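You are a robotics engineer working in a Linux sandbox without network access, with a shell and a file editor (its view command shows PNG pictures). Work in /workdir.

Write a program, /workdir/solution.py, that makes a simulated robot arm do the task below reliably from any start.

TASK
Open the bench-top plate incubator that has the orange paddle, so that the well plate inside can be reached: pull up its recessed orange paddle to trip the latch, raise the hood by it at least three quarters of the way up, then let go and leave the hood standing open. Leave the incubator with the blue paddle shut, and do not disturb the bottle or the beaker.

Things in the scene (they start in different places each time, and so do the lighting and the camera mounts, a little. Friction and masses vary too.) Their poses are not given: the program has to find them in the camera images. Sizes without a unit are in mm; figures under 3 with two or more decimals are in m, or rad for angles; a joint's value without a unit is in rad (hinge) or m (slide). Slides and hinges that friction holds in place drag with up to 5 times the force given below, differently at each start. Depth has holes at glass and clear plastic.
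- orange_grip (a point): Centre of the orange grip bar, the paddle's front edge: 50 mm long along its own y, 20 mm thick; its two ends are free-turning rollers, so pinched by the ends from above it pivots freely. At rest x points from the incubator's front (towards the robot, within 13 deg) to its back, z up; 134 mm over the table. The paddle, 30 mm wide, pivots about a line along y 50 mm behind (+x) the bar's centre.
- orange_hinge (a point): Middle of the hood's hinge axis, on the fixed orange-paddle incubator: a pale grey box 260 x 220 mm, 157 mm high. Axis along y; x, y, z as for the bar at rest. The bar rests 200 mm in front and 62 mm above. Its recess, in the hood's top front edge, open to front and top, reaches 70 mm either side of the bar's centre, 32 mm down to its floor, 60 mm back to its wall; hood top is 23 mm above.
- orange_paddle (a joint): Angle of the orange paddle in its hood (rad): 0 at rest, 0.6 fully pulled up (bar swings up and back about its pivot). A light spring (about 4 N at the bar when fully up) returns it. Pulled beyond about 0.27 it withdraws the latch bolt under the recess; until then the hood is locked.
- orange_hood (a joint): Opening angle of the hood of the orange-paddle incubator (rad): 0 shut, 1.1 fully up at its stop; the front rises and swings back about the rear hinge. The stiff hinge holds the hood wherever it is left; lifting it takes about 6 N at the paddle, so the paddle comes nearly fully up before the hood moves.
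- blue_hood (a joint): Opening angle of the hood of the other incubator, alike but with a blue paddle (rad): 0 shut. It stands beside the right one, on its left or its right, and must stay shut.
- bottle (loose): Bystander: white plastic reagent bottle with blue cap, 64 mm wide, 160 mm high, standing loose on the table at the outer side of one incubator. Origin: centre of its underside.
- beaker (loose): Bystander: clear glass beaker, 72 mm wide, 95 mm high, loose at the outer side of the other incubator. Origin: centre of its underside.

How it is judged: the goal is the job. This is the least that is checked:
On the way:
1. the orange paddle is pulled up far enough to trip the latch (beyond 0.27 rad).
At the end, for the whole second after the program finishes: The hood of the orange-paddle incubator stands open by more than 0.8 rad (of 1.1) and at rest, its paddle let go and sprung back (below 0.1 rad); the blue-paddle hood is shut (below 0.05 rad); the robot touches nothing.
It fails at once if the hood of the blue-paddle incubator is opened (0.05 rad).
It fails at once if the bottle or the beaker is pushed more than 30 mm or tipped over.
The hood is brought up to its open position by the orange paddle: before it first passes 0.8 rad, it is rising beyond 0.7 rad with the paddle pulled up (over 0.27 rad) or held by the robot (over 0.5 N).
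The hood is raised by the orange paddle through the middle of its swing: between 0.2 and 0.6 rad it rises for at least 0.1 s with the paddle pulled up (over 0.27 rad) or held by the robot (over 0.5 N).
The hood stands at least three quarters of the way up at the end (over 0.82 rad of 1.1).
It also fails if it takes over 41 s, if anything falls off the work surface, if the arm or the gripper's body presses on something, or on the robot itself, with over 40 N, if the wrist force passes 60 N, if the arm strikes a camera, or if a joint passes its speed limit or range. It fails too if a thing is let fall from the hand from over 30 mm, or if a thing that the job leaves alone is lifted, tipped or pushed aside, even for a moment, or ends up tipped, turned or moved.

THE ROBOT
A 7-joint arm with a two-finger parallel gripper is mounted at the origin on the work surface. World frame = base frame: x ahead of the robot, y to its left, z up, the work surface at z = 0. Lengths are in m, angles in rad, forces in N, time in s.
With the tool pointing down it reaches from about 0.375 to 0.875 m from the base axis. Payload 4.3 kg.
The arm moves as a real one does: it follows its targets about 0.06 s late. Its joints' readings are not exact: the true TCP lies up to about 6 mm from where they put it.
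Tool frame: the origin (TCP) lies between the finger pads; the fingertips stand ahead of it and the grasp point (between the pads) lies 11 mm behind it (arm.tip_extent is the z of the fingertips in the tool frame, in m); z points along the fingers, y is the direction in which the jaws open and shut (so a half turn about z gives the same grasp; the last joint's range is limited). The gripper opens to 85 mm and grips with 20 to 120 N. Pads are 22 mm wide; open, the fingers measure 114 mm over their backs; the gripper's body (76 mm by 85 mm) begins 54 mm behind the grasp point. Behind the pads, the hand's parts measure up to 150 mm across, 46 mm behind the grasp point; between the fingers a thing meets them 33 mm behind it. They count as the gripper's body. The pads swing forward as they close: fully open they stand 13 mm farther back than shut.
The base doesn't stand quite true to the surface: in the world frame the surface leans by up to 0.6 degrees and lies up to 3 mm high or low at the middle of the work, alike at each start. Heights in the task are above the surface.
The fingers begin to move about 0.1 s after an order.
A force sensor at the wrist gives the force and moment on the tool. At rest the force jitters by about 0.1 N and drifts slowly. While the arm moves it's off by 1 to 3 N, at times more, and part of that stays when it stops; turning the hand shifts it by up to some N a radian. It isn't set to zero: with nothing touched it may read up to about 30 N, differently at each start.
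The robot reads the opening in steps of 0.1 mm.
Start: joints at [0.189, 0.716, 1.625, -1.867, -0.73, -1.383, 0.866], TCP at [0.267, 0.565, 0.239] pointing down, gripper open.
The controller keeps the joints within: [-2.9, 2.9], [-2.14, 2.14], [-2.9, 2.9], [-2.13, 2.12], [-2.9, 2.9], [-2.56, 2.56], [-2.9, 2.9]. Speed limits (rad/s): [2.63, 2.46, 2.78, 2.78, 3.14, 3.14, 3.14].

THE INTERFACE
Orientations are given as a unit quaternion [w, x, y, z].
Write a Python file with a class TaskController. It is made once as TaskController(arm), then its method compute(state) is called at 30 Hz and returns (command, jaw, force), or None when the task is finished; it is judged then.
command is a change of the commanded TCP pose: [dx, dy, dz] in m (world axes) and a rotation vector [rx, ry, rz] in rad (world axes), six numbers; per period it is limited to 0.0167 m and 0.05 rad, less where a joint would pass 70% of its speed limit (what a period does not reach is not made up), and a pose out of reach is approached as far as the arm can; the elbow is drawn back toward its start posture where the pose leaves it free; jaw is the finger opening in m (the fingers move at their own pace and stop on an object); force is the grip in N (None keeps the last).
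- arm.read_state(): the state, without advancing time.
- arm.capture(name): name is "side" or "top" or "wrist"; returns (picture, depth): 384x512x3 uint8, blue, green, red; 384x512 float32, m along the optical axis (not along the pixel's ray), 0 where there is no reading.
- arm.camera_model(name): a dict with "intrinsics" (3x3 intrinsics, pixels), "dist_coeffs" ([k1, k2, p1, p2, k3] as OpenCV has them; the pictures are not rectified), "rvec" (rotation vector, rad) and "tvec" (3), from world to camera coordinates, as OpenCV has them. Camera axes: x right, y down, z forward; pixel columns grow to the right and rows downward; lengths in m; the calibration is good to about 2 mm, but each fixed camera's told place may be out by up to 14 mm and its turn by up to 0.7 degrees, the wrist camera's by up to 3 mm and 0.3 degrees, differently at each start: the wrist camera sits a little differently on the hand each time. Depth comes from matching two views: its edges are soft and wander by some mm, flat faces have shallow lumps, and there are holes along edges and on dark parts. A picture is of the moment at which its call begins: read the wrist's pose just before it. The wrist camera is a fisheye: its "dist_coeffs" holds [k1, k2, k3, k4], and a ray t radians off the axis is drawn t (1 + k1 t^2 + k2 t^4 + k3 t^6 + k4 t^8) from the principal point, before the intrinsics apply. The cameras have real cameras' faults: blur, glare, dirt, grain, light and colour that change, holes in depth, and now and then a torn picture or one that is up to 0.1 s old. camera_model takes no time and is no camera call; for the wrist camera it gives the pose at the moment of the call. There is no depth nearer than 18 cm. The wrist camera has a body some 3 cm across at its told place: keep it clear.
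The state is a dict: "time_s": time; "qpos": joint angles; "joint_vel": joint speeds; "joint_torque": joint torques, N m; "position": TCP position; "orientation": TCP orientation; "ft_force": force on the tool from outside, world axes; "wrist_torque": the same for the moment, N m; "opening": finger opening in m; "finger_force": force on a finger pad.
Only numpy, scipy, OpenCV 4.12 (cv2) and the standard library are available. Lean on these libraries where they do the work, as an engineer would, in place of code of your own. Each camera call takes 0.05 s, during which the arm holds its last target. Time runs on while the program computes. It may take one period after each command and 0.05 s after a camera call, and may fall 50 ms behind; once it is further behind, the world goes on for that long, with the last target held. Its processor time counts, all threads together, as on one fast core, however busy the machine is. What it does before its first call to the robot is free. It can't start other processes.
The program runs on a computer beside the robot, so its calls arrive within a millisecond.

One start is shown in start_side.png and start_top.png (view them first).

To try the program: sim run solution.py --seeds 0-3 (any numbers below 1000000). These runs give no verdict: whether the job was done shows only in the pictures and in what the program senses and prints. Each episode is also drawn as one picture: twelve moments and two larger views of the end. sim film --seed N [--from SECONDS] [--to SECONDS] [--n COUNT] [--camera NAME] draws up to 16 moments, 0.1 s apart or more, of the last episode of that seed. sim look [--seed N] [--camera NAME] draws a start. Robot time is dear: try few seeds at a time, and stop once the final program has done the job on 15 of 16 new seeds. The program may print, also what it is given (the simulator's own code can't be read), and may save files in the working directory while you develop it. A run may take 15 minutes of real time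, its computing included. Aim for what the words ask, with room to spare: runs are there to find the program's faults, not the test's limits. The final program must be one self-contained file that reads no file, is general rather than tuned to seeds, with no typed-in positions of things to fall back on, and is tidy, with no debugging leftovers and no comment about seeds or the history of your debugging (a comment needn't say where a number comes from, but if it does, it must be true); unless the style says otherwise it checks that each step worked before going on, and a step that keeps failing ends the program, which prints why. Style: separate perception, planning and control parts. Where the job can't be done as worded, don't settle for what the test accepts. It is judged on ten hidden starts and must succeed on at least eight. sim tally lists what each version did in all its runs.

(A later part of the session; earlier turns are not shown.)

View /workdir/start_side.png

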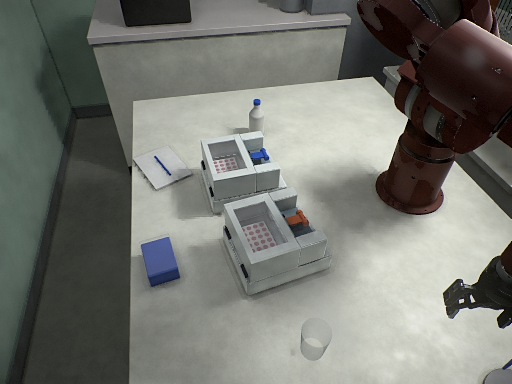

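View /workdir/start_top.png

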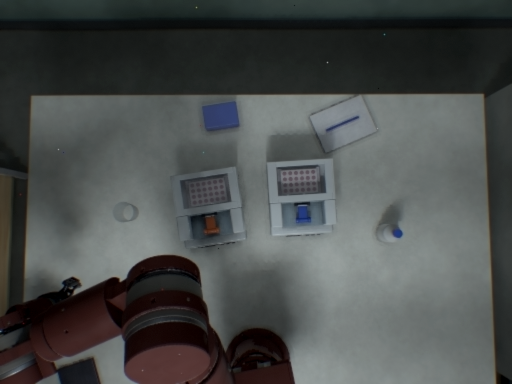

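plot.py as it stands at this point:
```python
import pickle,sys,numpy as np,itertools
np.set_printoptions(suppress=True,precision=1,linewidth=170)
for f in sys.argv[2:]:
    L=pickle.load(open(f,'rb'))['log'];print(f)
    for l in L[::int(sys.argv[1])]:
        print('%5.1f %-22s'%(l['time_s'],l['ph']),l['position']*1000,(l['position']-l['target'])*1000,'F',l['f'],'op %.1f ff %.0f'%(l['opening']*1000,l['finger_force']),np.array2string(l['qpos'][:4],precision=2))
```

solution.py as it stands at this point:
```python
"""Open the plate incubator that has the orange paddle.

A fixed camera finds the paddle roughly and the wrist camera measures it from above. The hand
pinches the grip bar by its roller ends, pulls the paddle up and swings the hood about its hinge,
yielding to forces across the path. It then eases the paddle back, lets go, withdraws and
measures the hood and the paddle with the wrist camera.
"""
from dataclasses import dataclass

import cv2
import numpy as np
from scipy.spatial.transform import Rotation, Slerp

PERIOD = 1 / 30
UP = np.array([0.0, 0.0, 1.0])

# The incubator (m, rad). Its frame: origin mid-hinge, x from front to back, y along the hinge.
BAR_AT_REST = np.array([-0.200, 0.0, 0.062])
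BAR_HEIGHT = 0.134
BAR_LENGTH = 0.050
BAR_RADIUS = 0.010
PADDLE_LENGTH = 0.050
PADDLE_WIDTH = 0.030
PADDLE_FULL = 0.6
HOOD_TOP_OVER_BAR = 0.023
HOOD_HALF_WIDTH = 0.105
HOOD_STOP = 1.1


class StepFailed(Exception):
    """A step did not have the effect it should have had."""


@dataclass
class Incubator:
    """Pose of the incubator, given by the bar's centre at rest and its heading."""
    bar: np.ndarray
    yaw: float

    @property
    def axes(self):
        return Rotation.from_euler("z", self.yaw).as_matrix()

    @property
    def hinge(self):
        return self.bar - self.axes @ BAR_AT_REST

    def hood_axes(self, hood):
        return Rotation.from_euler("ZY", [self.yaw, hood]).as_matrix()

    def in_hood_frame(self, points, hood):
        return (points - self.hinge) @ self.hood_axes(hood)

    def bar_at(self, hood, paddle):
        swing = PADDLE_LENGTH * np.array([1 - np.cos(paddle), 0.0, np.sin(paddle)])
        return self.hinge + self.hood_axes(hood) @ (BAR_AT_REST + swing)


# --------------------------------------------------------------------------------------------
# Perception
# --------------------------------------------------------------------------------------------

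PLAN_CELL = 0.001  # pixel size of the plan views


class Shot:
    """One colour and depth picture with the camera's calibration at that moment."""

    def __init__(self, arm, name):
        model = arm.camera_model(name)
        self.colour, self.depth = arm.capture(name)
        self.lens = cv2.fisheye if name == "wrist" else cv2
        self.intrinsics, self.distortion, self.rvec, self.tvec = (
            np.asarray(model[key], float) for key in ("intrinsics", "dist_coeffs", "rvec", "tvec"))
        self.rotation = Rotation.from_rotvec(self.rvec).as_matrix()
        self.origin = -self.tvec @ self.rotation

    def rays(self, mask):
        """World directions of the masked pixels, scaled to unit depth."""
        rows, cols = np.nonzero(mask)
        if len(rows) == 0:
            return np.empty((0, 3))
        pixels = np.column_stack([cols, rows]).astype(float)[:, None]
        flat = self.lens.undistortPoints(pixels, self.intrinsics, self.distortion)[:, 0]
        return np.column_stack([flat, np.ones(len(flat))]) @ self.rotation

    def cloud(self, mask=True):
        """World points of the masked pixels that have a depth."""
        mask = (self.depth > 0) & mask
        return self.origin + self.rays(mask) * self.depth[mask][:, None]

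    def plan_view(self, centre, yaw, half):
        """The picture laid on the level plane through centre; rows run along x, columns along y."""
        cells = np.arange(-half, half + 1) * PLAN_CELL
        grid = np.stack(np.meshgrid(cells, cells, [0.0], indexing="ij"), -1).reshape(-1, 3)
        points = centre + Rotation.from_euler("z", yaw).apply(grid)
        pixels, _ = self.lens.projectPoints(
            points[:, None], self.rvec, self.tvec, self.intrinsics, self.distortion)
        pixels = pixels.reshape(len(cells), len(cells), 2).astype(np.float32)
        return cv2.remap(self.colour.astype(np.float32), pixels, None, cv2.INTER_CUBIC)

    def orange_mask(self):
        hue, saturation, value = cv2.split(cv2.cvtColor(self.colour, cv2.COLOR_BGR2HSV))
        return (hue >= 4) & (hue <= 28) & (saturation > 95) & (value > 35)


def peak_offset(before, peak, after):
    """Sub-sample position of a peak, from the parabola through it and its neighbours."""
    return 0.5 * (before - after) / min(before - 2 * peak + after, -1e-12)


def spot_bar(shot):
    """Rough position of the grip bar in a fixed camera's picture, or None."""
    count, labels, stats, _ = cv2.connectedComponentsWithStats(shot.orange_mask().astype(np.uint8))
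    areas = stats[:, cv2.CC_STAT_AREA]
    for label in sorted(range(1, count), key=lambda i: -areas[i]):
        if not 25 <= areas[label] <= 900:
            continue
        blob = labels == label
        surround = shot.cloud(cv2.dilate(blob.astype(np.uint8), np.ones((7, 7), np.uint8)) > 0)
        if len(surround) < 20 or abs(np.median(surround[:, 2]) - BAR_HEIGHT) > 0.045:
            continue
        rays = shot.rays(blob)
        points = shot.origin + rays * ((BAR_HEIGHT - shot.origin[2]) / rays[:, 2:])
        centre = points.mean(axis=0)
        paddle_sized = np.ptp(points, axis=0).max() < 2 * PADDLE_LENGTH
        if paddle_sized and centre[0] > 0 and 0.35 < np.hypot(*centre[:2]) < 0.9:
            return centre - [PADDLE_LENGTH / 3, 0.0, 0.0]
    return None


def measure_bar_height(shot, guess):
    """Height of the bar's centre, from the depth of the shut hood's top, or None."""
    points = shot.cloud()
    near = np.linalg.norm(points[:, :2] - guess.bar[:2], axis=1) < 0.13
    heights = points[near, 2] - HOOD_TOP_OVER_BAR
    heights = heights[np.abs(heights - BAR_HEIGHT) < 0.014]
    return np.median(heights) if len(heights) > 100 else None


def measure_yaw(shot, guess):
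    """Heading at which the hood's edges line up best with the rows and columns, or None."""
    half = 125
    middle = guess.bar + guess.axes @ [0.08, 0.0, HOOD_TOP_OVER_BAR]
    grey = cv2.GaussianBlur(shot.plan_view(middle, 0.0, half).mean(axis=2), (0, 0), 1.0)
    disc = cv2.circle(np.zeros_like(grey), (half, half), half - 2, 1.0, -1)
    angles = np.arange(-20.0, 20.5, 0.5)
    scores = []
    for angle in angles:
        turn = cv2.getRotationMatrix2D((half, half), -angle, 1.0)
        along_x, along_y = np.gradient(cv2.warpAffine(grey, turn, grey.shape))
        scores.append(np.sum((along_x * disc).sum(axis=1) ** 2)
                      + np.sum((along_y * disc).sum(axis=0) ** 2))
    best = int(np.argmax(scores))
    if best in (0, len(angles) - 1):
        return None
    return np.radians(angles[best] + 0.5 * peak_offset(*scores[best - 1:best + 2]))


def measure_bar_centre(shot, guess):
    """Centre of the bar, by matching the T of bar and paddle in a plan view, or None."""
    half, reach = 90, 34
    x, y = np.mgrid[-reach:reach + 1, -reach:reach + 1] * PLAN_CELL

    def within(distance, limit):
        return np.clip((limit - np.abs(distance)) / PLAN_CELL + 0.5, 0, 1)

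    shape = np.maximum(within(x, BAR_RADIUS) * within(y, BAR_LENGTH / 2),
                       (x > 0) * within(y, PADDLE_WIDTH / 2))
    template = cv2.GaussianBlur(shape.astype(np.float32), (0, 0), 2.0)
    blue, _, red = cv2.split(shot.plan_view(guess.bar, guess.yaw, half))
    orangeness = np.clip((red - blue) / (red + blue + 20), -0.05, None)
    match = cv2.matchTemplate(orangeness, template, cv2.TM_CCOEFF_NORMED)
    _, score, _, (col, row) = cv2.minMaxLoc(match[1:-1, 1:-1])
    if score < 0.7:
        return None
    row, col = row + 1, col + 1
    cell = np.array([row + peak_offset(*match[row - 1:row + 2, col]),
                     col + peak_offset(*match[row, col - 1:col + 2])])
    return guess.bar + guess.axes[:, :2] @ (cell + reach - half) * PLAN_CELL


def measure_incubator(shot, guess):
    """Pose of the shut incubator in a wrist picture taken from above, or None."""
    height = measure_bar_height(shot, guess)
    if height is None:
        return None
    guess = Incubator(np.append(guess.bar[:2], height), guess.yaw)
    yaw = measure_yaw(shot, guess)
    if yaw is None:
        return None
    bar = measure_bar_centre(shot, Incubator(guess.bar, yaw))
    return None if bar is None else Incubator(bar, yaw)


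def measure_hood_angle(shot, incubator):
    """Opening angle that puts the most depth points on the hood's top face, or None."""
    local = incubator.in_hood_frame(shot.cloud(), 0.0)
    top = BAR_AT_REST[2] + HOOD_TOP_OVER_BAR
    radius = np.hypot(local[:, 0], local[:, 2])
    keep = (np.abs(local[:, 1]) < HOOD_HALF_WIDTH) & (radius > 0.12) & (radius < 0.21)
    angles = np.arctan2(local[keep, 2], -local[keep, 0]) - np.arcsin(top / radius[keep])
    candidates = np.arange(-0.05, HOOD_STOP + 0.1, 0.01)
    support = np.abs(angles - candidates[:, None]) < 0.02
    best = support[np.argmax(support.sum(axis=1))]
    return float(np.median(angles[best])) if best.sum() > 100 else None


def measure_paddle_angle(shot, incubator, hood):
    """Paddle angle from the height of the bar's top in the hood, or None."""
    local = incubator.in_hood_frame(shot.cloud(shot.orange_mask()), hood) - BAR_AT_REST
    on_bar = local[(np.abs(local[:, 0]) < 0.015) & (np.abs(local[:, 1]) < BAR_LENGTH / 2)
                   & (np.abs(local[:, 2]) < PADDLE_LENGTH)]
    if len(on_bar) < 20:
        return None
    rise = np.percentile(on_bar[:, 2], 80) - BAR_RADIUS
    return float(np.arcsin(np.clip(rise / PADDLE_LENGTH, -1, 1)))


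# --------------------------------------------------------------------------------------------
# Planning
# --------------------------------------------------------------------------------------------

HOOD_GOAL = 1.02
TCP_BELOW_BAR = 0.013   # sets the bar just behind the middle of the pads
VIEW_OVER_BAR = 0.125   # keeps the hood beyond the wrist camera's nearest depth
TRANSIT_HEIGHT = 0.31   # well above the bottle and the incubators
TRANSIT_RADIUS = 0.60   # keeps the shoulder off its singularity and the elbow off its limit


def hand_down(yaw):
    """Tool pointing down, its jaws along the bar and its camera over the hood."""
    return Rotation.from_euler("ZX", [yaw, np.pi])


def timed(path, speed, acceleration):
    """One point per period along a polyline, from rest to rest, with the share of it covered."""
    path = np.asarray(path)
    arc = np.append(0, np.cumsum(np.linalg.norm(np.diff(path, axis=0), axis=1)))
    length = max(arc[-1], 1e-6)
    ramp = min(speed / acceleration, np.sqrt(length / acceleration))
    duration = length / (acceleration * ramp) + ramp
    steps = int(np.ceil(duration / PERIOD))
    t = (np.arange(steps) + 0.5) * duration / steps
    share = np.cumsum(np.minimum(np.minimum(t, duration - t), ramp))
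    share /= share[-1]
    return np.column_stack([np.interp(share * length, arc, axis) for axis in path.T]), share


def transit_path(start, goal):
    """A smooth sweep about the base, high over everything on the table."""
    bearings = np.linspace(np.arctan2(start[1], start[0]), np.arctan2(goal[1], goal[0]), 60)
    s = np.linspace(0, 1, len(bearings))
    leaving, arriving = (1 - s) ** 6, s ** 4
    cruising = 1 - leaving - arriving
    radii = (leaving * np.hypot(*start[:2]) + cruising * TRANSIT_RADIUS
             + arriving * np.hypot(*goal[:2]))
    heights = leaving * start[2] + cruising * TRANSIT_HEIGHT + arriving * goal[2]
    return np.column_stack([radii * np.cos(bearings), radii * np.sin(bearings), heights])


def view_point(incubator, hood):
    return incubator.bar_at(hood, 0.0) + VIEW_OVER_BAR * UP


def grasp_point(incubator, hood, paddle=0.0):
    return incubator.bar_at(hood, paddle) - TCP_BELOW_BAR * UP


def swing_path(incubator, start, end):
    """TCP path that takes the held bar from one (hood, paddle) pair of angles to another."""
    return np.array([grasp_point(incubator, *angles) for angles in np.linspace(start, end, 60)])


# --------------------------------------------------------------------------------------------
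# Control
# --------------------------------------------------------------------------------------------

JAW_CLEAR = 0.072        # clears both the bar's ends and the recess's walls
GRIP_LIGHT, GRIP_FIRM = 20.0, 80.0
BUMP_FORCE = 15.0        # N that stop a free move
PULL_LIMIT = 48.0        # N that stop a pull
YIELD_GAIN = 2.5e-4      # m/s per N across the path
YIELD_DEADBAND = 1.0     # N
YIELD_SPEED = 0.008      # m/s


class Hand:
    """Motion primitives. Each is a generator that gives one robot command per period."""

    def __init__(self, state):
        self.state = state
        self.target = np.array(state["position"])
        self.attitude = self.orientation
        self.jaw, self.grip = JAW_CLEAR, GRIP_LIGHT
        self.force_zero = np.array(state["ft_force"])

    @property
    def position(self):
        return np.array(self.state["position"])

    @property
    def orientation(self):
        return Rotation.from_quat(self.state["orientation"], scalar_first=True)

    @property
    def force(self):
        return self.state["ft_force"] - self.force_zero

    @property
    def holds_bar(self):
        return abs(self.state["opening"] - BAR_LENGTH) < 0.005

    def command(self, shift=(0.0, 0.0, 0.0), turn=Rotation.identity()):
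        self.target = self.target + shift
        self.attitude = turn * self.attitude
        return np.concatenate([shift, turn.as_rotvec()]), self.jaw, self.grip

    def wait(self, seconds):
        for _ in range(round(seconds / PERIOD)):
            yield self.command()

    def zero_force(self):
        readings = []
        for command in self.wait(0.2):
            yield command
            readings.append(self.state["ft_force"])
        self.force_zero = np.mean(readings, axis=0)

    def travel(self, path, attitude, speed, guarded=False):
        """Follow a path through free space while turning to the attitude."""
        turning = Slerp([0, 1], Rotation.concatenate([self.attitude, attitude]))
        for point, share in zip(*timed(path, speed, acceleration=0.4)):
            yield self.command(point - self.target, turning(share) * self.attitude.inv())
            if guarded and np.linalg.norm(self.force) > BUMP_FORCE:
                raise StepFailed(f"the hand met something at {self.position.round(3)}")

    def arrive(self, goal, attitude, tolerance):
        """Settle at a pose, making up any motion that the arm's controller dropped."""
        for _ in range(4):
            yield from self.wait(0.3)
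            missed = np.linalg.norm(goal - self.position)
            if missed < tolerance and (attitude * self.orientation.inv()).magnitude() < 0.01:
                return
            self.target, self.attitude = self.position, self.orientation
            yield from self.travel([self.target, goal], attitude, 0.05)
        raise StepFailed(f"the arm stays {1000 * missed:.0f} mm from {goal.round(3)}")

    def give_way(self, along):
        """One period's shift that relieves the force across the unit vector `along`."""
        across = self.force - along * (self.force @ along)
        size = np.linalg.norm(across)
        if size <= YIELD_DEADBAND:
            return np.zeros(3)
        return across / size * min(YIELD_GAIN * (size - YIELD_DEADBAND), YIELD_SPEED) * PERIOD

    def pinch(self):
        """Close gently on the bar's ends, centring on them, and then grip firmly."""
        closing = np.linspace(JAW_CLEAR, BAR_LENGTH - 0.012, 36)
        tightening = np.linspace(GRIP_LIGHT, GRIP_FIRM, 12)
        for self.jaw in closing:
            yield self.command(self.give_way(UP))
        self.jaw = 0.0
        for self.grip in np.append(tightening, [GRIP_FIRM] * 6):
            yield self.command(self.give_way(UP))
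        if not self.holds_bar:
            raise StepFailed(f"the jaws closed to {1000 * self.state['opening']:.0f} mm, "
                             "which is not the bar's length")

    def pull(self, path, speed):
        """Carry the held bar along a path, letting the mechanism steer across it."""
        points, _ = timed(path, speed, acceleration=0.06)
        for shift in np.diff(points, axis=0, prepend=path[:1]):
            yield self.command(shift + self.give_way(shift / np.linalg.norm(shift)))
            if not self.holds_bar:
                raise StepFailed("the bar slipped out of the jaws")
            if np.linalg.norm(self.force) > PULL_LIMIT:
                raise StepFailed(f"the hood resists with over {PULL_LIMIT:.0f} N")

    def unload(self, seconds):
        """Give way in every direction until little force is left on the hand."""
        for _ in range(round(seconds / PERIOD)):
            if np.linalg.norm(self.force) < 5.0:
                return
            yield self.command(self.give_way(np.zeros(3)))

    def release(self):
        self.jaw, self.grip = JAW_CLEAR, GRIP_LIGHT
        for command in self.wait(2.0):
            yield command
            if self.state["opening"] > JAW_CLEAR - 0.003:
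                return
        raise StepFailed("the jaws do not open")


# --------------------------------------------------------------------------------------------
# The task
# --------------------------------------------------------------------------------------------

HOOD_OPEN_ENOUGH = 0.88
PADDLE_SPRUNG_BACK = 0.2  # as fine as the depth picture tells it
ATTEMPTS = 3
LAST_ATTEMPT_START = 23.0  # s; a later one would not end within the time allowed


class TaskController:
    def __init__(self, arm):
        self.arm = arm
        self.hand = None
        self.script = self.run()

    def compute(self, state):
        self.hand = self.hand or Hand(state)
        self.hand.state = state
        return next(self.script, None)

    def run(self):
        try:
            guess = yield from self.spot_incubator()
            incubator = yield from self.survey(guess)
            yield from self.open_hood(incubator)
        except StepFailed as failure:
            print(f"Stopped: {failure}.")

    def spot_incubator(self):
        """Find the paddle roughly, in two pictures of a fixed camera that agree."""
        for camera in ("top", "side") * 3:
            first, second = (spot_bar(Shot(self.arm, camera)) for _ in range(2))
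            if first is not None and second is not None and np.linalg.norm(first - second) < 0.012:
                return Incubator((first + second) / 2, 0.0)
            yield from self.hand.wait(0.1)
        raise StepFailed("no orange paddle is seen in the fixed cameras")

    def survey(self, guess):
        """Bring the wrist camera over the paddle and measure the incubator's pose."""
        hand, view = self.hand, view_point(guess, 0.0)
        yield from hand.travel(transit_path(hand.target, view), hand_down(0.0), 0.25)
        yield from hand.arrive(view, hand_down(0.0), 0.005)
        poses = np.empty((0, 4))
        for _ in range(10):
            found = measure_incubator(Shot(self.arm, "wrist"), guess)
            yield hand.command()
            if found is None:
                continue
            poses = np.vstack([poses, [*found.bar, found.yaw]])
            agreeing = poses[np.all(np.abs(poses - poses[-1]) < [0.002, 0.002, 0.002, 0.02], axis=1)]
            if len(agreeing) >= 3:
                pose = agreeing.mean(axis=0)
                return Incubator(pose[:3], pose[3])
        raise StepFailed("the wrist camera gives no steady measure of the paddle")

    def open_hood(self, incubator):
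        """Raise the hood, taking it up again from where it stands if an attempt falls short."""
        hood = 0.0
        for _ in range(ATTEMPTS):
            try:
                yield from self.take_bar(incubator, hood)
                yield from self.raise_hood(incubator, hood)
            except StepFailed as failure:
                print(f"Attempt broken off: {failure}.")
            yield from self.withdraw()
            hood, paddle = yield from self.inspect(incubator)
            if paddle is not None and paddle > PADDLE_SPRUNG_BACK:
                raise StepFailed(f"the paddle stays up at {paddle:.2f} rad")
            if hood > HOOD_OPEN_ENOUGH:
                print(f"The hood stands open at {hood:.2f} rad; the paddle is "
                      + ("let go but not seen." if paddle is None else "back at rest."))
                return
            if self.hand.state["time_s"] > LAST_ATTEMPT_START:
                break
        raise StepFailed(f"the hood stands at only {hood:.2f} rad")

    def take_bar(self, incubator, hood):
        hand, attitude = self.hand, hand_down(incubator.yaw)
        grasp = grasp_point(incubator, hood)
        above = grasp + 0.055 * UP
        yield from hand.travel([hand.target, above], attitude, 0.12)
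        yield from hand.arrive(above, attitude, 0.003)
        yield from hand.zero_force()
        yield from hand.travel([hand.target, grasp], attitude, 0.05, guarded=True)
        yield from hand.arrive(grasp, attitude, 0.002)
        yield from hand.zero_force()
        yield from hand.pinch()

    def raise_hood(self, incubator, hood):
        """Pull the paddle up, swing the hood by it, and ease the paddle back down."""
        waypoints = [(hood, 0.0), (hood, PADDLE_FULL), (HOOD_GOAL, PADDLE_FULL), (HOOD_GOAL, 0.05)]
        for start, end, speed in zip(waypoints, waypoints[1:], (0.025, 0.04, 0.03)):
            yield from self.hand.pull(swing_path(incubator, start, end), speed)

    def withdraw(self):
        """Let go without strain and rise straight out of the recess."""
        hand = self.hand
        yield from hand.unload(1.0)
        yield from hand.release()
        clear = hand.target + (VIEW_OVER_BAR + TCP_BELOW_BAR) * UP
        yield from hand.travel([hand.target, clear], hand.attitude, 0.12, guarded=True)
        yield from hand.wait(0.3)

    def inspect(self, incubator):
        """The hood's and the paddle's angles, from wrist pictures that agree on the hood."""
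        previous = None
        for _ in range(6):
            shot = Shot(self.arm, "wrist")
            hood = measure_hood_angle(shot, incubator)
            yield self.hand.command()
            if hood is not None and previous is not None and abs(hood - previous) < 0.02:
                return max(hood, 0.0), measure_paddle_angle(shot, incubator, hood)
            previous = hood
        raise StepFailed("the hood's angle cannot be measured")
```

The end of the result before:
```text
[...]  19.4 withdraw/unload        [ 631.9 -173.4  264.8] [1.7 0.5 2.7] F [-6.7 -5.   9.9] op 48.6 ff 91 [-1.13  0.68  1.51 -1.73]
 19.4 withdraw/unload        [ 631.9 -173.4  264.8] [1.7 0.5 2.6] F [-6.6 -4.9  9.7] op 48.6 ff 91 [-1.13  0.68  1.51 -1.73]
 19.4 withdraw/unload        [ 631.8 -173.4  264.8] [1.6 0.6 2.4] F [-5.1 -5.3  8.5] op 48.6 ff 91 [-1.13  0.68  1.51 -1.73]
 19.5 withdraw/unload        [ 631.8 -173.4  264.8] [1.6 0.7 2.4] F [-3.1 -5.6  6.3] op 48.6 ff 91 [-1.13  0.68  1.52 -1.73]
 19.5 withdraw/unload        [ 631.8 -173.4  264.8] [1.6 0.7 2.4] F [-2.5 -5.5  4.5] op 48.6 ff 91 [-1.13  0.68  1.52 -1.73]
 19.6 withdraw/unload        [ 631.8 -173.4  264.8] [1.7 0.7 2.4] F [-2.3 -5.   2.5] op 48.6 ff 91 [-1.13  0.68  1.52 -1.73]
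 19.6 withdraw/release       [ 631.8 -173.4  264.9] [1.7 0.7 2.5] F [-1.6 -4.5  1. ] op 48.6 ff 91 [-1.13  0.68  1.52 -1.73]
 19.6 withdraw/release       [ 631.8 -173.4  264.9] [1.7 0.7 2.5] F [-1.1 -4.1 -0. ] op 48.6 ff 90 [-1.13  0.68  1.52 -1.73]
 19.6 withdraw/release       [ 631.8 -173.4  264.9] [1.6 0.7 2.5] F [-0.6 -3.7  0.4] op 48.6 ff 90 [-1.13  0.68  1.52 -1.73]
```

```bash
cd /workdir; cat > kin2.py <<'E'
import numpy as np,pickle,glob
from scipy.spatial.transform import Rotation as R
from scipy.optimize import least_squares
np.set_printoptions(suppress=True,precision=2)
def fk(q):
    r=R.identity();o=[np.eye(3)]
    for a,x in zip('ZYZYZYZ',q*[1,1,1,-1,1,-1,1]):
        r=r*R.from_euler(a,x);o.append(r.as_matrix())
    return o[0]@[0,0,.3646]+o[1]@[0,.1105,0]+o[3]@[0,-.09,.4921]+o[5]@[0,-.0692,.3913]+o[7]@[0,0,.3649],r*R.from_euler('z',np.pi)
for p in ([.45,-.17,.121],[.48,.18,.121],[.45,-.17,.26],[.70,.18,.28],[.70,.18,.41]):
  for t in (0,10,15,20):
    rt=R.from_euler('ZYX',[0,np.radians(t),np.pi])
    def f(q):
        a,b=fk(q);return np.r_[a-p,(b*rt.inv()).as_rotvec(),q[2]-1.6]
    print(p,t,least_squares(f,[-1,.5,1.6,-2,-.5,-1,.9]).x)
for f in glob.glob('data/r_*'): print(min(l['qpos'][3] for l in pickle.load(open(f,'rb'))['log']))
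E
python3 kin2.py
```

```text
[0.45, -0.17, 0.121] 0 [-1.4   0.61  1.6  -2.4  -0.78 -0.94  0.74]
[0.45, -0.17, 0.121] 10 [-1.31  0.77  1.6  -2.23 -0.75 -1.26  0.73]
[0.45, -0.17, 0.121] 15 [-1.27  0.86  1.6  -2.15 -0.75 -1.42  0.73]
[0.45, -0.17, 0.121] 20 [-1.22  0.94  1.6  -2.07 -0.75 -1.56  0.75]
[0.48, 0.18, 0.121] 0 [-0.66  0.7   1.6  -2.31 -0.84 -1.04  1.46]
[0.48, 0.18, 0.121] 10 [-0.64  0.84  1.6  -2.14 -0.74 -1.26  1.33]
[0.48, 0.18, 0.121] 15 [-0.63  0.92  1.6  -2.05 -0.71 -1.37  1.29]
[0.48, 0.18, 0.121] 20 [-0.61  0.99  1.6  -1.96 -0.68 -1.48  1.26]
[0.45, -0.17, 0.26] 0 [-1.54  0.13  1.6  -2.17 -0.15 -0.98  0.14]
[0.45, -0.17, 0.26] 10 [-1.39  0.39  1.6  -2.05 -0.36 -1.31  0.38]
[0.45, -0.17, 0.26] 15 [-1.32  0.51  1.6  -1.98 -0.42 -1.46  0.46]
[0.45, -0.17, 0.26] 20 [-1.26  0.61  1.6  -1.91 -0.46 -1.61  0.52]
[0.7, 0.18, 0.28] 0 [-0.51  0.87  1.6  -1.48 -0.87 -1.65  1.01]
[0.7, 0.18, 0.28] 10 [-0.4   0.98  1.6  -1.21 -0.88 -1.9   0.92]
[0.7, 0.18, 0.28] 15 [-0.33  1.03  1.6  -1.05 -0.9  -2.03  0.87]
[0.7, 0.18, 0.28] 20 [-0.24  1.09  1.6  -0.86 -0.95 -2.16  0.8 ]
[0.7, 0.18, 0.41] 0 [-0.44  0.75  1.6  -1.2  -0.79 -1.86  0.89]
[0.7, 0.18, 0.41] 10 [-0.27  0.88  1.6  -0.86 -0.89 -2.15  0.79]
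[0.7, 0.18, 0.41] 15 [-0.1   0.96  1.6  -0.53 -1.07 -2.32  0.63]
[0.7, 0.18, 0.41] 20 [-0.04  0.99  1.6  -0.39 -1.14 -2.41  0.56]
-2.122337870748499
-2.124688462805753
```

```bash
cd /workdir; python3 - <<'E'
s=open('solution.py').read()
def rep(a,b):
    global s
    assert s.count(a)==1,a
    s=s.replace(a,b)
rep('''yielding to forces across the path. It then eases the paddle back, lets go, withdraws and
measures the hood and the paddle with the wrist camera.''','''yielding to forces across the path. It then lets go, withdraws, and checks the hood and the
paddle with the wrist camera.''')
rep('''TCP_BELOW_BAR = 0.013   # sets the bar just behind the middle of the pads
VIEW_OVER_BAR = 0.125   # keeps the hood beyond the wrist camera's nearest depth
''','''HAND_LEAN = 0.28        # leaning over the shut hood keeps the elbow off its limit
TCP_PAST_BAR = 0.013    # sets the bar just behind the grasp point
VIEW_OFFSET = np.array([-0.04, 0.0, 0.15])  # keeps the hood beyond the camera's nearest depth
APPROACH_HEIGHT = 0.06
RETREAT_HEIGHT = 0.14
''')
rep('''def hand_down(yaw):
    """Tool pointing down, its jaws along the bar and its camera over the hood."""
    return Rotation.from_euler("ZX", [yaw, np.pi])
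''','''def hand_attitude(incubator, hood):
    """Jaws along the bar, camera over the hood; the hand comes upright as the hood opens."""
    return Rotation.from_euler("ZYX", [incubator.yaw, HAND_LEAN * (1 - hood / HOOD_GOAL), np.pi])
''')
rep('''def view_point(incubator, hood):
    return incubator.bar_at(hood, 0.0) + VIEW_OVER_BAR * UP


''','')
rep("paddle) - TCP_BELOW_BAR * UP","paddle) + hand_attitude(incubator, hood).apply([0, 0, TCP_PAST_BAR])")
rep('''    return incubator.bar_at(hood, paddle) + hand_attitude(incubator, hood).apply([0, 0, TCP_PAST_BAR])''','''    along_fingers = hand_attitude(incubator, hood).apply([0.0, 0.0, 1.0])
    return incubator.bar_at(hood, paddle) + TCP_PAST_BAR * along_fingers''')
rep("20.0, 80.0","20.0, 60.0")
rep('''    def pull(self, path, speed):
        """Carry the held bar along a path, letting the mechanism steer across it."""
        points, _ = timed(path, speed, acceleration=0.06)
        for shift in np.diff(points, axis=0, prepend=path[:1]):
            yield self.command(shift + self.give_way(shift / np.linalg.norm(shift)))
''','''    def pull(self, path, attitude, speed):
        """Carry the held bar along a path, letting the mechanism steer across it."""
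        turning = Slerp([0, 1], Rotation.concatenate([self.attitude, attitude]))
        points, shares = timed(path, speed, acceleration=0.06)
        for shift, share in zip(np.diff(points, axis=0, prepend=path[:1]), shares):
            yield self.command(shift + self.give_way(shift / np.linalg.norm(shift)),
                               turning(share) * self.attitude.inv())
''')
rep("self.force) < 5.0","self.force) < BUMP_FORCE")
rep('''        hand, view = self.hand, view_point(guess, 0.0)
        yield from hand.travel(transit_path(hand.target, view), hand_down(0.0), 0.25)
        yield from hand.arrive(view, hand_down(0.0), 0.005)
''','''        hand, view, attitude = self.hand, guess.bar + VIEW_OFFSET, hand_attitude(guess, 0.0)
        yield from hand.travel(transit_path(hand.target, view), attitude, 0.25)
        yield from hand.arrive(view, attitude, 0.005)
''')
rep("self.hand, hand_down(incubator.yaw)","self.hand, hand_attitude(incubator, hood)")
rep("grasp + 0.055 * UP","grasp + APPROACH_HEIGHT * UP")
rep('''        """Pull the paddle up, swing the hood by it, and ease the paddle back down."""
        waypoints = [(hood, 0.0), (hood, PADDLE_FULL), (HOOD_GOAL, PADDLE_FULL), (HOOD_GOAL, 0.05)]
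        for start, end, speed in zip(waypoints, waypoints[1:], (0.025, 0.04, 0.03)):
            yield from self.hand.pull(swing_path(incubator, start, end), speed)
''','''        """Pull the paddle up to trip the latch, then swing the hood by it."""
        resting, tripped, raised = (hood, 0.0), (hood, PADDLE_FULL), (HOOD_GOAL, PADDLE_FULL)
        yield from self.hand.pull(swing_path(incubator, resting, tripped),
                                  hand_attitude(incubator, hood), 0.02)
        yield from self.hand.pull(swing_path(incubator, tripped, raised),
                                  hand_attitude(incubator, HOOD_GOAL), 0.035)
''')
rep("(VIEW_OVER_BAR + TCP_BELOW_BAR) * UP","RETREAT_HEIGHT * UP")
rep("PADDLE_SPRUNG_BACK = 0.2  # as fine as the depth picture tells it","PADDLE_SPRUNG_BACK = 0.1")
open('solution.py','w').write(s)
E
cat > summ.py <<'E'
import pickle,sys,numpy as np,itertools
for f in sys.argv[1:]:
    L=pickle.load(open(f,'rb'))['log'];o=f[5:-4]+' q4min %.3f q2min %.2f |'%(min(l['qpos'][3] for l in L),min(l['qpos'][1] for l in L))
    for k,g in itertools.groupby(L,lambda l:l['ph']):
        g=list(g)
        if k.split('/')[-1] in('pinch','pull','release','unload') or k=='withdraw/travel': o+=' %s %.0f'%(k.split('/')[-1],max(np.linalg.norm(l['f']) for l in g))
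        if k.endswith('pull'): o+='(med %.0f)'%np.median([np.linalg.norm(l['f']) for l in g])
    print(o)
E
rm data/r_*; cat solution.py hook.py > dev.py; sim run dev.py --seeds 1-4; python3 summ.py data/r_*;  python3 plot.py 8 $(ls -t data/r_* | head -1)
```

```text
seed 1: ran (22.52 s)
  peaks (forces smoothed over 0.04 s; joint_speed as a share of its limit): {'wrist_N': 39.16, 'joint_speed': 0.22}
  printed:
    inc [ 0.4827 -0.1988  0.1341] 12.58 4.9167
    inspect (0.9991102780379411, -0.01836132812402642)
    The hood stands open at 1.00 rad; the paddle is back at rest.
    data/r_0.4827_-0.1988.pkl
seed 2: ran (20.75 s)
  peaks (forces smoothed over 0.04 s; joint_speed as a share of its limit): {'wrist_N': 15.58, 'joint_speed': 0.21}
  printed:
    inc [0.4818 0.1743 0.1374] -9.94 3.25
    inspect (1.010566603313245, -0.022791036851827984)
    The hood stands open at 1.01 rad; the paddle is back at rest.
    data/r_0.4818_0.1743.pkl
seed 3: ran (22.58 s)
  peaks (forces smoothed over 0.04 s; joint_speed as a share of its limit): {'wrist_N': 27.55, 'joint_speed': 0.21}
  printed:
    inc [ 0.4668 -0.1857  0.1342] 1.99 5.0167
    inspect (1.0137784887285899, -0.02858054306416847)
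    The hood stands open at 1.01 rad; the paddle is back at rest.
    data/r_0.4668_-0.1857.pkl
seed 4: ran (21.82 s)
  peaks (forces smoothed over 0.04 s; joint_speed as a share of its limit): {'wrist_N': 17.3, 'joint_speed': 0.19}
  printed:
    inc [0.5307 0.1878 0.1342] -11.28 3.2167
    inspect (1.0132633969735354, -0.02779277743894122)
    The hood stands open at 1.01 rad; the paddle is back at rest.
    data/r_0.5307_0.1878.pkl
seed 1 drawn, picture: /workdir/pics/film_14_1.png
seed 2 drawn, picture: /workdir/pics/film_14_2.png
seed 3 drawn, picture: /workdir/pics/film_14_3.png
seed 4 drawn, picture: /workdir/pics/film_14_4.png
4 run
r_0.4668_-0.1857 q4min -2.062 q2min 0.46 | pinch 30 pull 15(med 8) release 7 travel 2
r_0.4818_0.1743 q4min -2.020 q2min 0.50 | pinch 18 pull 14(med 8) release 7 travel 2
r_0.4827_-0.1988 q4min -2.038 q2min 0.46 | pinch 39 pull 18(med 10) release 7 travel 3
r_0.5307_0.1878 q4min -1.889 q2min 0.57 | pinch 8 pull 18(med 8) release 7 travel 2
data/r_0.5307_0.1878.pkl
  0.0 survey/travel          [266.6 565.1 238.9] [-0.1  0.1 -0.1] F [0. 0. 0.] op 85.4 ff 0 [ 0.19  0.72  1.62 -1.87]
  0.4 survey/travel          [269.4 561.1 242.2] [-7.4  5.3 -7.8] F [-0.7  0.4 -0.8] op 72.0 ff 0 [ 0.18  0.71  1.63 -1.86]
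  0.6 survey/travel          [292.9 542.1 266.2] [-12.7  11.4  -8.1] F [-0.4  0.3  0.1] op 72.0 ff 0 [ 0.11  0.67  1.65 -1.83]
  0.9 survey/travel          [336.2 505.7 292.7] [-16.2  14.6  -3.6] F [ 1.4  1.8 -0.2] op 72.0 ff 0 [ 0.01  0.64  1.65 -1.78]
  1.2 survey/travel          [383.8 464.2 307.3] [-16.2  17.7   1.7] F [-0.8  2.1  0.3] op 72.0 ff 0 [-0.09  0.63  1.64 -1.73]
  1.4 survey/travel          [429.1 415.6 311.7] [-13.2  19.8   4.5] F [1.5 2.3 0.4] op 72.0 ff 0 [-0.18  0.63  1.61 -1.69]
  1.7 survey/travel          [465.3 360.6 310.5] [-8.7 22.5  6. ] F [-0.1  2.   0.3] op 72.0 ff 0 [-0.28  0.63  1.59 -1.67]
  2.0 survey/travel          [490.1 300.  306.3] [ 0.3 25.5  8.2] F [1.1 3.1 1. ] op 72.0 ff 0 [-0.4   0.63  1.57 -1.68]
  2.2 survey/travel          [493.  235.7 297.7] [ 5.4 15.9  7.9] F [0.5 3.  0.4] op 72.0 ff 0 [-0.52  0.6   1.56 -1.74]
  2.5 survey/travel          [486.  196.2 289.6] [5.2 3.  4.9] F [0.9 2.2 0.4] op 72.0 ff 0 [-0.61  0.57  1.56 -1.79]
  2.8 arrive/wait            [479.6 190.  285.9] [-0.1  0.   1.9] F [0.2 3.5 1. ] op 72.0 ff 0 [-0.64  0.57  1.58 -1.82]
  3.1 run/survey             [479.9 192.4 284.3] [0.2 2.5 0.3] F [0.5 3.8 1. ] op 72.0 ff 0 [-0.64  0.58  1.6  -1.82]
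  3.5 take_bar/travel        [482.1 189.1 281. ] [-3.3 -0.7  9.3] F [1.5 3.3 1.2] op 72.0 ff 0 [-0.64  0.59  1.6  -1.82]
  3.7 take_bar/travel        [494.3 187.7 252.7] [-4.2 -1.7  9.2] F [1.4 3.5 1.4] op 72.0 ff 0 [-0.62  0.65  1.56 -1.83]
  4.0 take_bar/travel        [507.1 189.8 224.8] [-4.6  0.8  9.7] F [0.5 3.  0.7] op 72.0 ff 0 [-0.6   0.7   1.52 -1.83]
  4.2 take_bar/travel        [519.9 188.4 196.2] [-4.1 -0.2  7.5] F [ 0.8  3.3 -0.6] op 72.0 ff 0 [-0.58  0.76  1.48 -1.83]
  4.5 arrive/wait            [525.3 187.9 179.8] [-1.9 -0.6 -1.9] F [1.  3.9 0.3] op 72.0 ff 0 [-0.57  0.79  1.47 -1.83]
  4.8 arrive/travel          [527.1 191.8 182.4] [-0.   0.2  0. ] F [1.  3.7 1.3] op 72.0 ff 0 [-0.57  0.79  1.48 -1.83]
  5.0 arrive/wait            [526.9 185.1 181.1] [-0.3 -3.3 -0.6] F [1.1 3.9 0.2] op 72.0 ff 0 [-0.58  0.8   1.49 -1.83]
  5.3 arrive/travel          [527.5 185.6 181.6] [ 0.1 -0.5  0.1] F [1.  3.8 0.8] op 72.0 ff 0 [-0.59  0.81  1.5  -1.83]
  5.6 arrive/wait            [528.8 188.5 182.8] [1.6 0.  1. ] F [1.2 4.1 0.9] op 72.0 ff 0 [-0.59  0.81  1.51 -1.83]
  5.8 take_bar/zero_force    [528.4 189.3 182.5] [1.2 0.9 0.8] F [0.8 3.8 0.5] op 72.0 ff 0 [-0.59  0.81  1.51 -1.83]
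  6.1 take_bar/travel        [527.4 188.3 181.3] [ 0.2 -0.1  4.7] F [0.  0.2 0.2] op 72.0 ff 0 [-0.59  0.82  1.52 -1.84]
  6.4 take_bar/travel        [527.3 186.8 168.4] [ 0.1 -1.7  5.1] F [ 0.6 -0.3 -0. ] op 72.0 ff 0 [-0.59  0.84  1.51 -1.85]
  6.7 take_bar/travel        [527.3 187.6 154.5] [ 0.  -0.9  4.5] F [ 0.2 -0.1  0.3] op 72.0 ff 0 [-0.58  0.86  1.5  -1.86]
  6.9 take_bar/travel        [527.1 188.3 141.4] [-0.1 -0.1  4.6] F [0.4 0.4 0.4] op 72.0 ff 0 [-0.57  0.88  1.48 -1.87]
  7.2 take_bar/travel        [527.1 188.3 128. ] [-0.1 -0.1  4.3] F [ 0.4 -0.1  0.2] op 72.0 ff 0 [-0.57  0.9   1.47 -1.88]
  7.5 arrive/wait            [526.5 188.2 120.4] [-0.7 -0.3 -1.3] F [0.2 0.2 0.3] op 72.0 ff 0 [-0.57  0.91  1.46 -1.89]
  7.7 take_bar/zero_force    [526.5 188.7 120.7] [-0.7  0.2 -1. ] F [0.2 0.1 0.2] op 72.0 ff 0 [-0.57  0.91  1.46 -1.89]
  8.0 take_bar/pinch         [527.2 190.5 121.9] [0.  2.1 0.2] F [ 0.   0.5 -0.1] op 71.1 ff 0 [-0.57  0.91  1.47 -1.89]
  8.2 take_bar/pinch         [527.5 188.8 122.3] [0.3 0.3 0.6] F [0.1 0.2 0.1] op 63.4 ff 0 [-0.57  0.91  1.47 -1.89]
  8.5 take_bar/pinch         [527.4 188.4 121.9] [ 0.2 -0.   0.2] F [-0.2  0.3 -0.1] op 55.6 ff 0 [-0.57  0.91  1.47 -1.89]
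  8.8 take_bar/pinch         [527.2 187.5 121.9] [ 0.  -0.9  0.2] F [ 0.3 -1.6  6.3] op 49.7 ff 22 [-0.57  0.91  1.47 -1.89]
  9.1 take_bar/pinch         [527.3 187.6 121.9] [ 0.1 -0.5  0.2] F [-1.  -4.4  6.1] op 49.7 ff 22 [-0.57  0.92  1.48 -1.89]
  9.3 take_bar/pinch         [527.3 187.5 122. ] [ 0.1 -0.4  0.3] F [-0.1 -3.   6.6] op 49.3 ff 51 [-0.57  0.92  1.48 -1.89]
  9.6 take_bar/pinch         [527.3 187.5 122. ] [ 0.1 -0.3  0.3] F [ 0.  -2.5  7.1] op 49.1 ff 62 [-0.57  0.92  1.48 -1.89]
  9.8 raise_hood/pull        [527.3 187.5 122.4] [ 0.1 -0.3 -1.4] F [-0.5 -0.8  0.7] op 49.1 ff 62 [-0.57  0.92  1.48 -1.89]
 10.1 raise_hood/pull        [527.1 187.3 125. ] [-0.9 -0.4 -4. ] F [15.7  0.9 -2.9] op 49.1 ff 62 [-0.58  0.92  1.49 -1.89]
 10.4 raise_hood/pull        [527.7 187.1 130.2] [-2.2 -0.6 -3.9] F [ 8.2  3.3 -3.7] op 49.1 ff 62 [-0.58  0.91  1.49 -1.88]
 10.7 raise_hood/pull        [528.7 186.9 134.9] [-3.1 -0.7 -4.2] F [ 2.5  2.6 -3.7] op 49.1 ff 62 [-0.58  0.91  1.5  -1.87]
 10.9 raise_hood/pull        [531.  186.6 141.5] [-2.6 -0.6 -2.6] F [-10.8   0.4   0.2] op 49.1 ff 62 [-0.58  0.9   1.5  -1.86]
 11.2 raise_hood/pull        [533.2 186.1 146.4] [-2.5 -0.6 -2.2] F [-7.4  0.2 -0.9] op 49.1 ff 62 [-0.58  0.9   1.51 -1.85]
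 11.4 raise_hood/pull        [534.9 185.7 149.4] [-1.5 -0.7 -0.8] F [-6.6  0.3 -1.1] op 49.1 ff 62 [-0.58  0.9   1.51 -1.85]
 11.7 raise_hood/pull        [535.4 185.6 150.4] [-2.  -0.6 -2.2] F [-1.8 -0.4 -4.7] op 49.1 ff 63 [-0.58  0.89  1.51 -1.85]
 12.0 raise_hood/pull        [538.3 185.1 155.8] [-2.2 -0.5 -3. ] F [-5.5 -1.4 -5.8] op 49.0 ff 63 [-0.59  0.89  1.52 -1.84]
 12.2 raise_hood/pull        [542.6 184.2 163.8] [-2.4 -0.3 -3.1] F [-5.5 -0.4 -6.1] op 49.0 ff 63 [-0.59  0.87  1.53 -1.83]
 12.5 raise_hood/pull        [547.3 183.2 171.8] [-2.5 -0.3 -2.9] F [-5.8 -1.  -5.6] op 49.0 ff 63 [-0.6   0.86  1.54 -1.83]
 12.8 raise_hood/pull        [552.3 182.1 179.6] [-2.7 -0.2 -2.8] F [-5.7 -0.9 -5.3] op 49.0 ff 63 [-0.6   0.85  1.54 -1.82]
 13.1 raise_hood/pull        [557.7 181.1 187.2] [-2.8 -0.  -2.6] F [-5.3 -2.4 -5.7] op 49.0 ff 63 [-0.6   0.84  1.55 -1.81]
 13.3 raise_hood/pull        [563.2 180.1 194.4] [-3.3  0.3 -2.4] F [ -0.4  -4.8 -10. ] op 49.0 ff 63 [-0.6   0.83  1.55 -1.79]
 13.6 raise_hood/pull        [569.1 178.9 201.3] [-3.6  0.6 -2.3] F [-5.1 -3.8 -6.8] op 49.0 ff 64 [-0.6   0.83  1.56 -1.78]
 13.8 raise_hood/pull        [575.3 177.5 207.9] [-3.8  0.8 -2.2] F [-5.9 -3.1 -5.3] op 49.0 ff 64 [-0.6   0.82  1.56 -1.77]
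 14.1 raise_hood/pull        [581.9 176.2 214.4] [-3.9  0.9 -2. ] F [-6.5 -1.4 -4.1] op 49.0 ff 64 [-0.6   0.82  1.56 -1.75]
 14.4 raise_hood/pull        [588.8 174.7 220.7] [-3.9  0.9 -1.8] F [-8.1  1.4 -1.8] op 49.0 ff 64 [-0.6   0.81  1.56 -1.74]
 14.7 raise_hood/pull        [596.2 173.1 226.8] [-3.6  0.5 -1.6] F [-8.   6.5 -0.2] op 49.0 ff 64 [-0.6   0.81  1.56 -1.72]
 14.9 raise_hood/pull        [604.1 171.3 232.8] [-3.  -0.2 -1.3] F [-6.7 11.3  0.1] op 49.0 ff 65 [-0.6   0.8   1.56 -1.71]
 15.2 raise_hood/pull        [612.  170.  238.4] [-2.9 -0.4 -0.6] F [-2.5  3.3 -9.2] op 49.0 ff 64 [-0.6   0.8   1.56 -1.69]
 15.4 raise_hood/pull        [619.7 168.7 243. ] [-3.1  0.1 -0.7] F [-9.9 -3.   1.7] op 49.0 ff 65 [-0.59  0.8   1.56 -1.67]
 15.7 raise_hood/pull        [627.6 167.1 247.5] [-3.2  0.3 -0.6] F [-6.8 -2.8 -3.3] op 49.0 ff 64 [-0.59  0.8   1.56 -1.65]
 16.0 raise_hood/pull        [635.9 165.4 251.8] [-3.2  0.4 -0.3] F [-6.3 -1.7 -4.5] op 49.0 ff 64 [-0.58  0.8   1.55 -1.64]
 16.2 raise_hood/pull        [644.6 163.6 255.7] [-2.9  0.4  0.1] F [-7.2  0.3 -2. ] op 49.0 ff 64 [-0.58  0.8   1.55 -1.62]
 16.5 raise_hood/pull        [653.5 161.8 259.4] [-2.7  0.3  0.8] F [-3.7  1.2 -8.5] op 49.0 ff 64 [-0.57  0.8   1.54 -1.6 ]
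 16.8 raise_hood/pull        [661.7 160.4 262.1] [-3.   0.7  0.3] F [-8.3 -1.1  3.1] op 49.0 ff 65 [-0.56  0.8   1.54 -1.58]
 17.1 raise_hood/pull        [670.5 158.5 264.8] [-3.   0.6  0.5] F [-6.1  1.1 -0.6] op 49.0 ff 65 [-0.56  0.81  1.53 -1.56]
 17.3 raise_hood/pull        [679.4 156.8 267.2] [-3.   0.7  0.7] F [-6.3  1.2 -0.3] op 49.0 ff 65 [-0.55  0.81  1.53 -1.54]
 17.6 raise_hood/pull        [688.4 155.1 269.1] [-3.   0.7  0.9] F [-6.   1.4 -1. ] op 49.0 ff 65 [-0.54  0.81  1.52 -1.52]
 17.9 raise_hood/pull        [697.2 153.3 270.6] [-2.2  0.6  1.1] F [-5.9  1.  -0.8] op 49.0 ff 65 [-0.54  0.82  1.51 -1.51]
 18.1 raise_hood/pull        [702.9 152.3 271.3] [-0.6  0.3  1.3] F [-5.3  0.9 -0.3] op 49.0 ff 65 [-0.53  0.82  1.51 -1.49]
 18.4 withdraw/release       [704.3 151.9 271.4] [0.2 0.1 1.4] F [-5.7  2.5  3.1] op 49.0 ff 65 [-0.53  0.82  1.5  -1.49]
 18.6 withdraw/travel        [704.3 150.7 270.7] [ 0.3 -1.1 -2.7] F [-0.9 -0.1 -0.7] op 72.0 ff 0 [-0.53  0.82  1.5  -1.49]
 18.9 withdraw/travel        [704.1 148.3 284. ] [  0.1  -3.5 -14.9] F [-1.1 -0.2 -1.3] op 72.0 ff 0 [-0.53  0.81  1.5  -1.46]
 19.2 withdraw/travel        [704.7 152.  321.8] [ 0.6  0.2 -8.4] F [-0.5  0.4 -0.7] op 72.0 ff 0 [-0.52  0.78  1.53 -1.41]
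 19.4 withdraw/travel        [704.  151.3 350.9] [ -0.   -0.5 -10.7] F [-1.7  0.6 -1.1] op 72.0 ff 0 [-0.51  0.76  1.54 -1.35]
 19.7 withdraw/travel        [704.  151.7 382.6] [ -0.1  -0.2 -10.2] F [-1.6 -0.4 -0.9] op 72.0 ff 0 [-0.49  0.74  1.55 -1.28]
 20.0 withdraw/travel        [704.5 152.4 408.8] [ 0.5  0.6 -1. ] F [-0.5  0.  -0.1] op 72.0 ff 0 [-0.48  0.72  1.55 -1.21]
 20.2 withdraw/wait          [704.3 152.7 411.3] [0.3 0.9 1.3] F [-0.8 -0.  -0.7] op 72.0 ff 0 [-0.47  0.72  1.55 -1.2 ]
```

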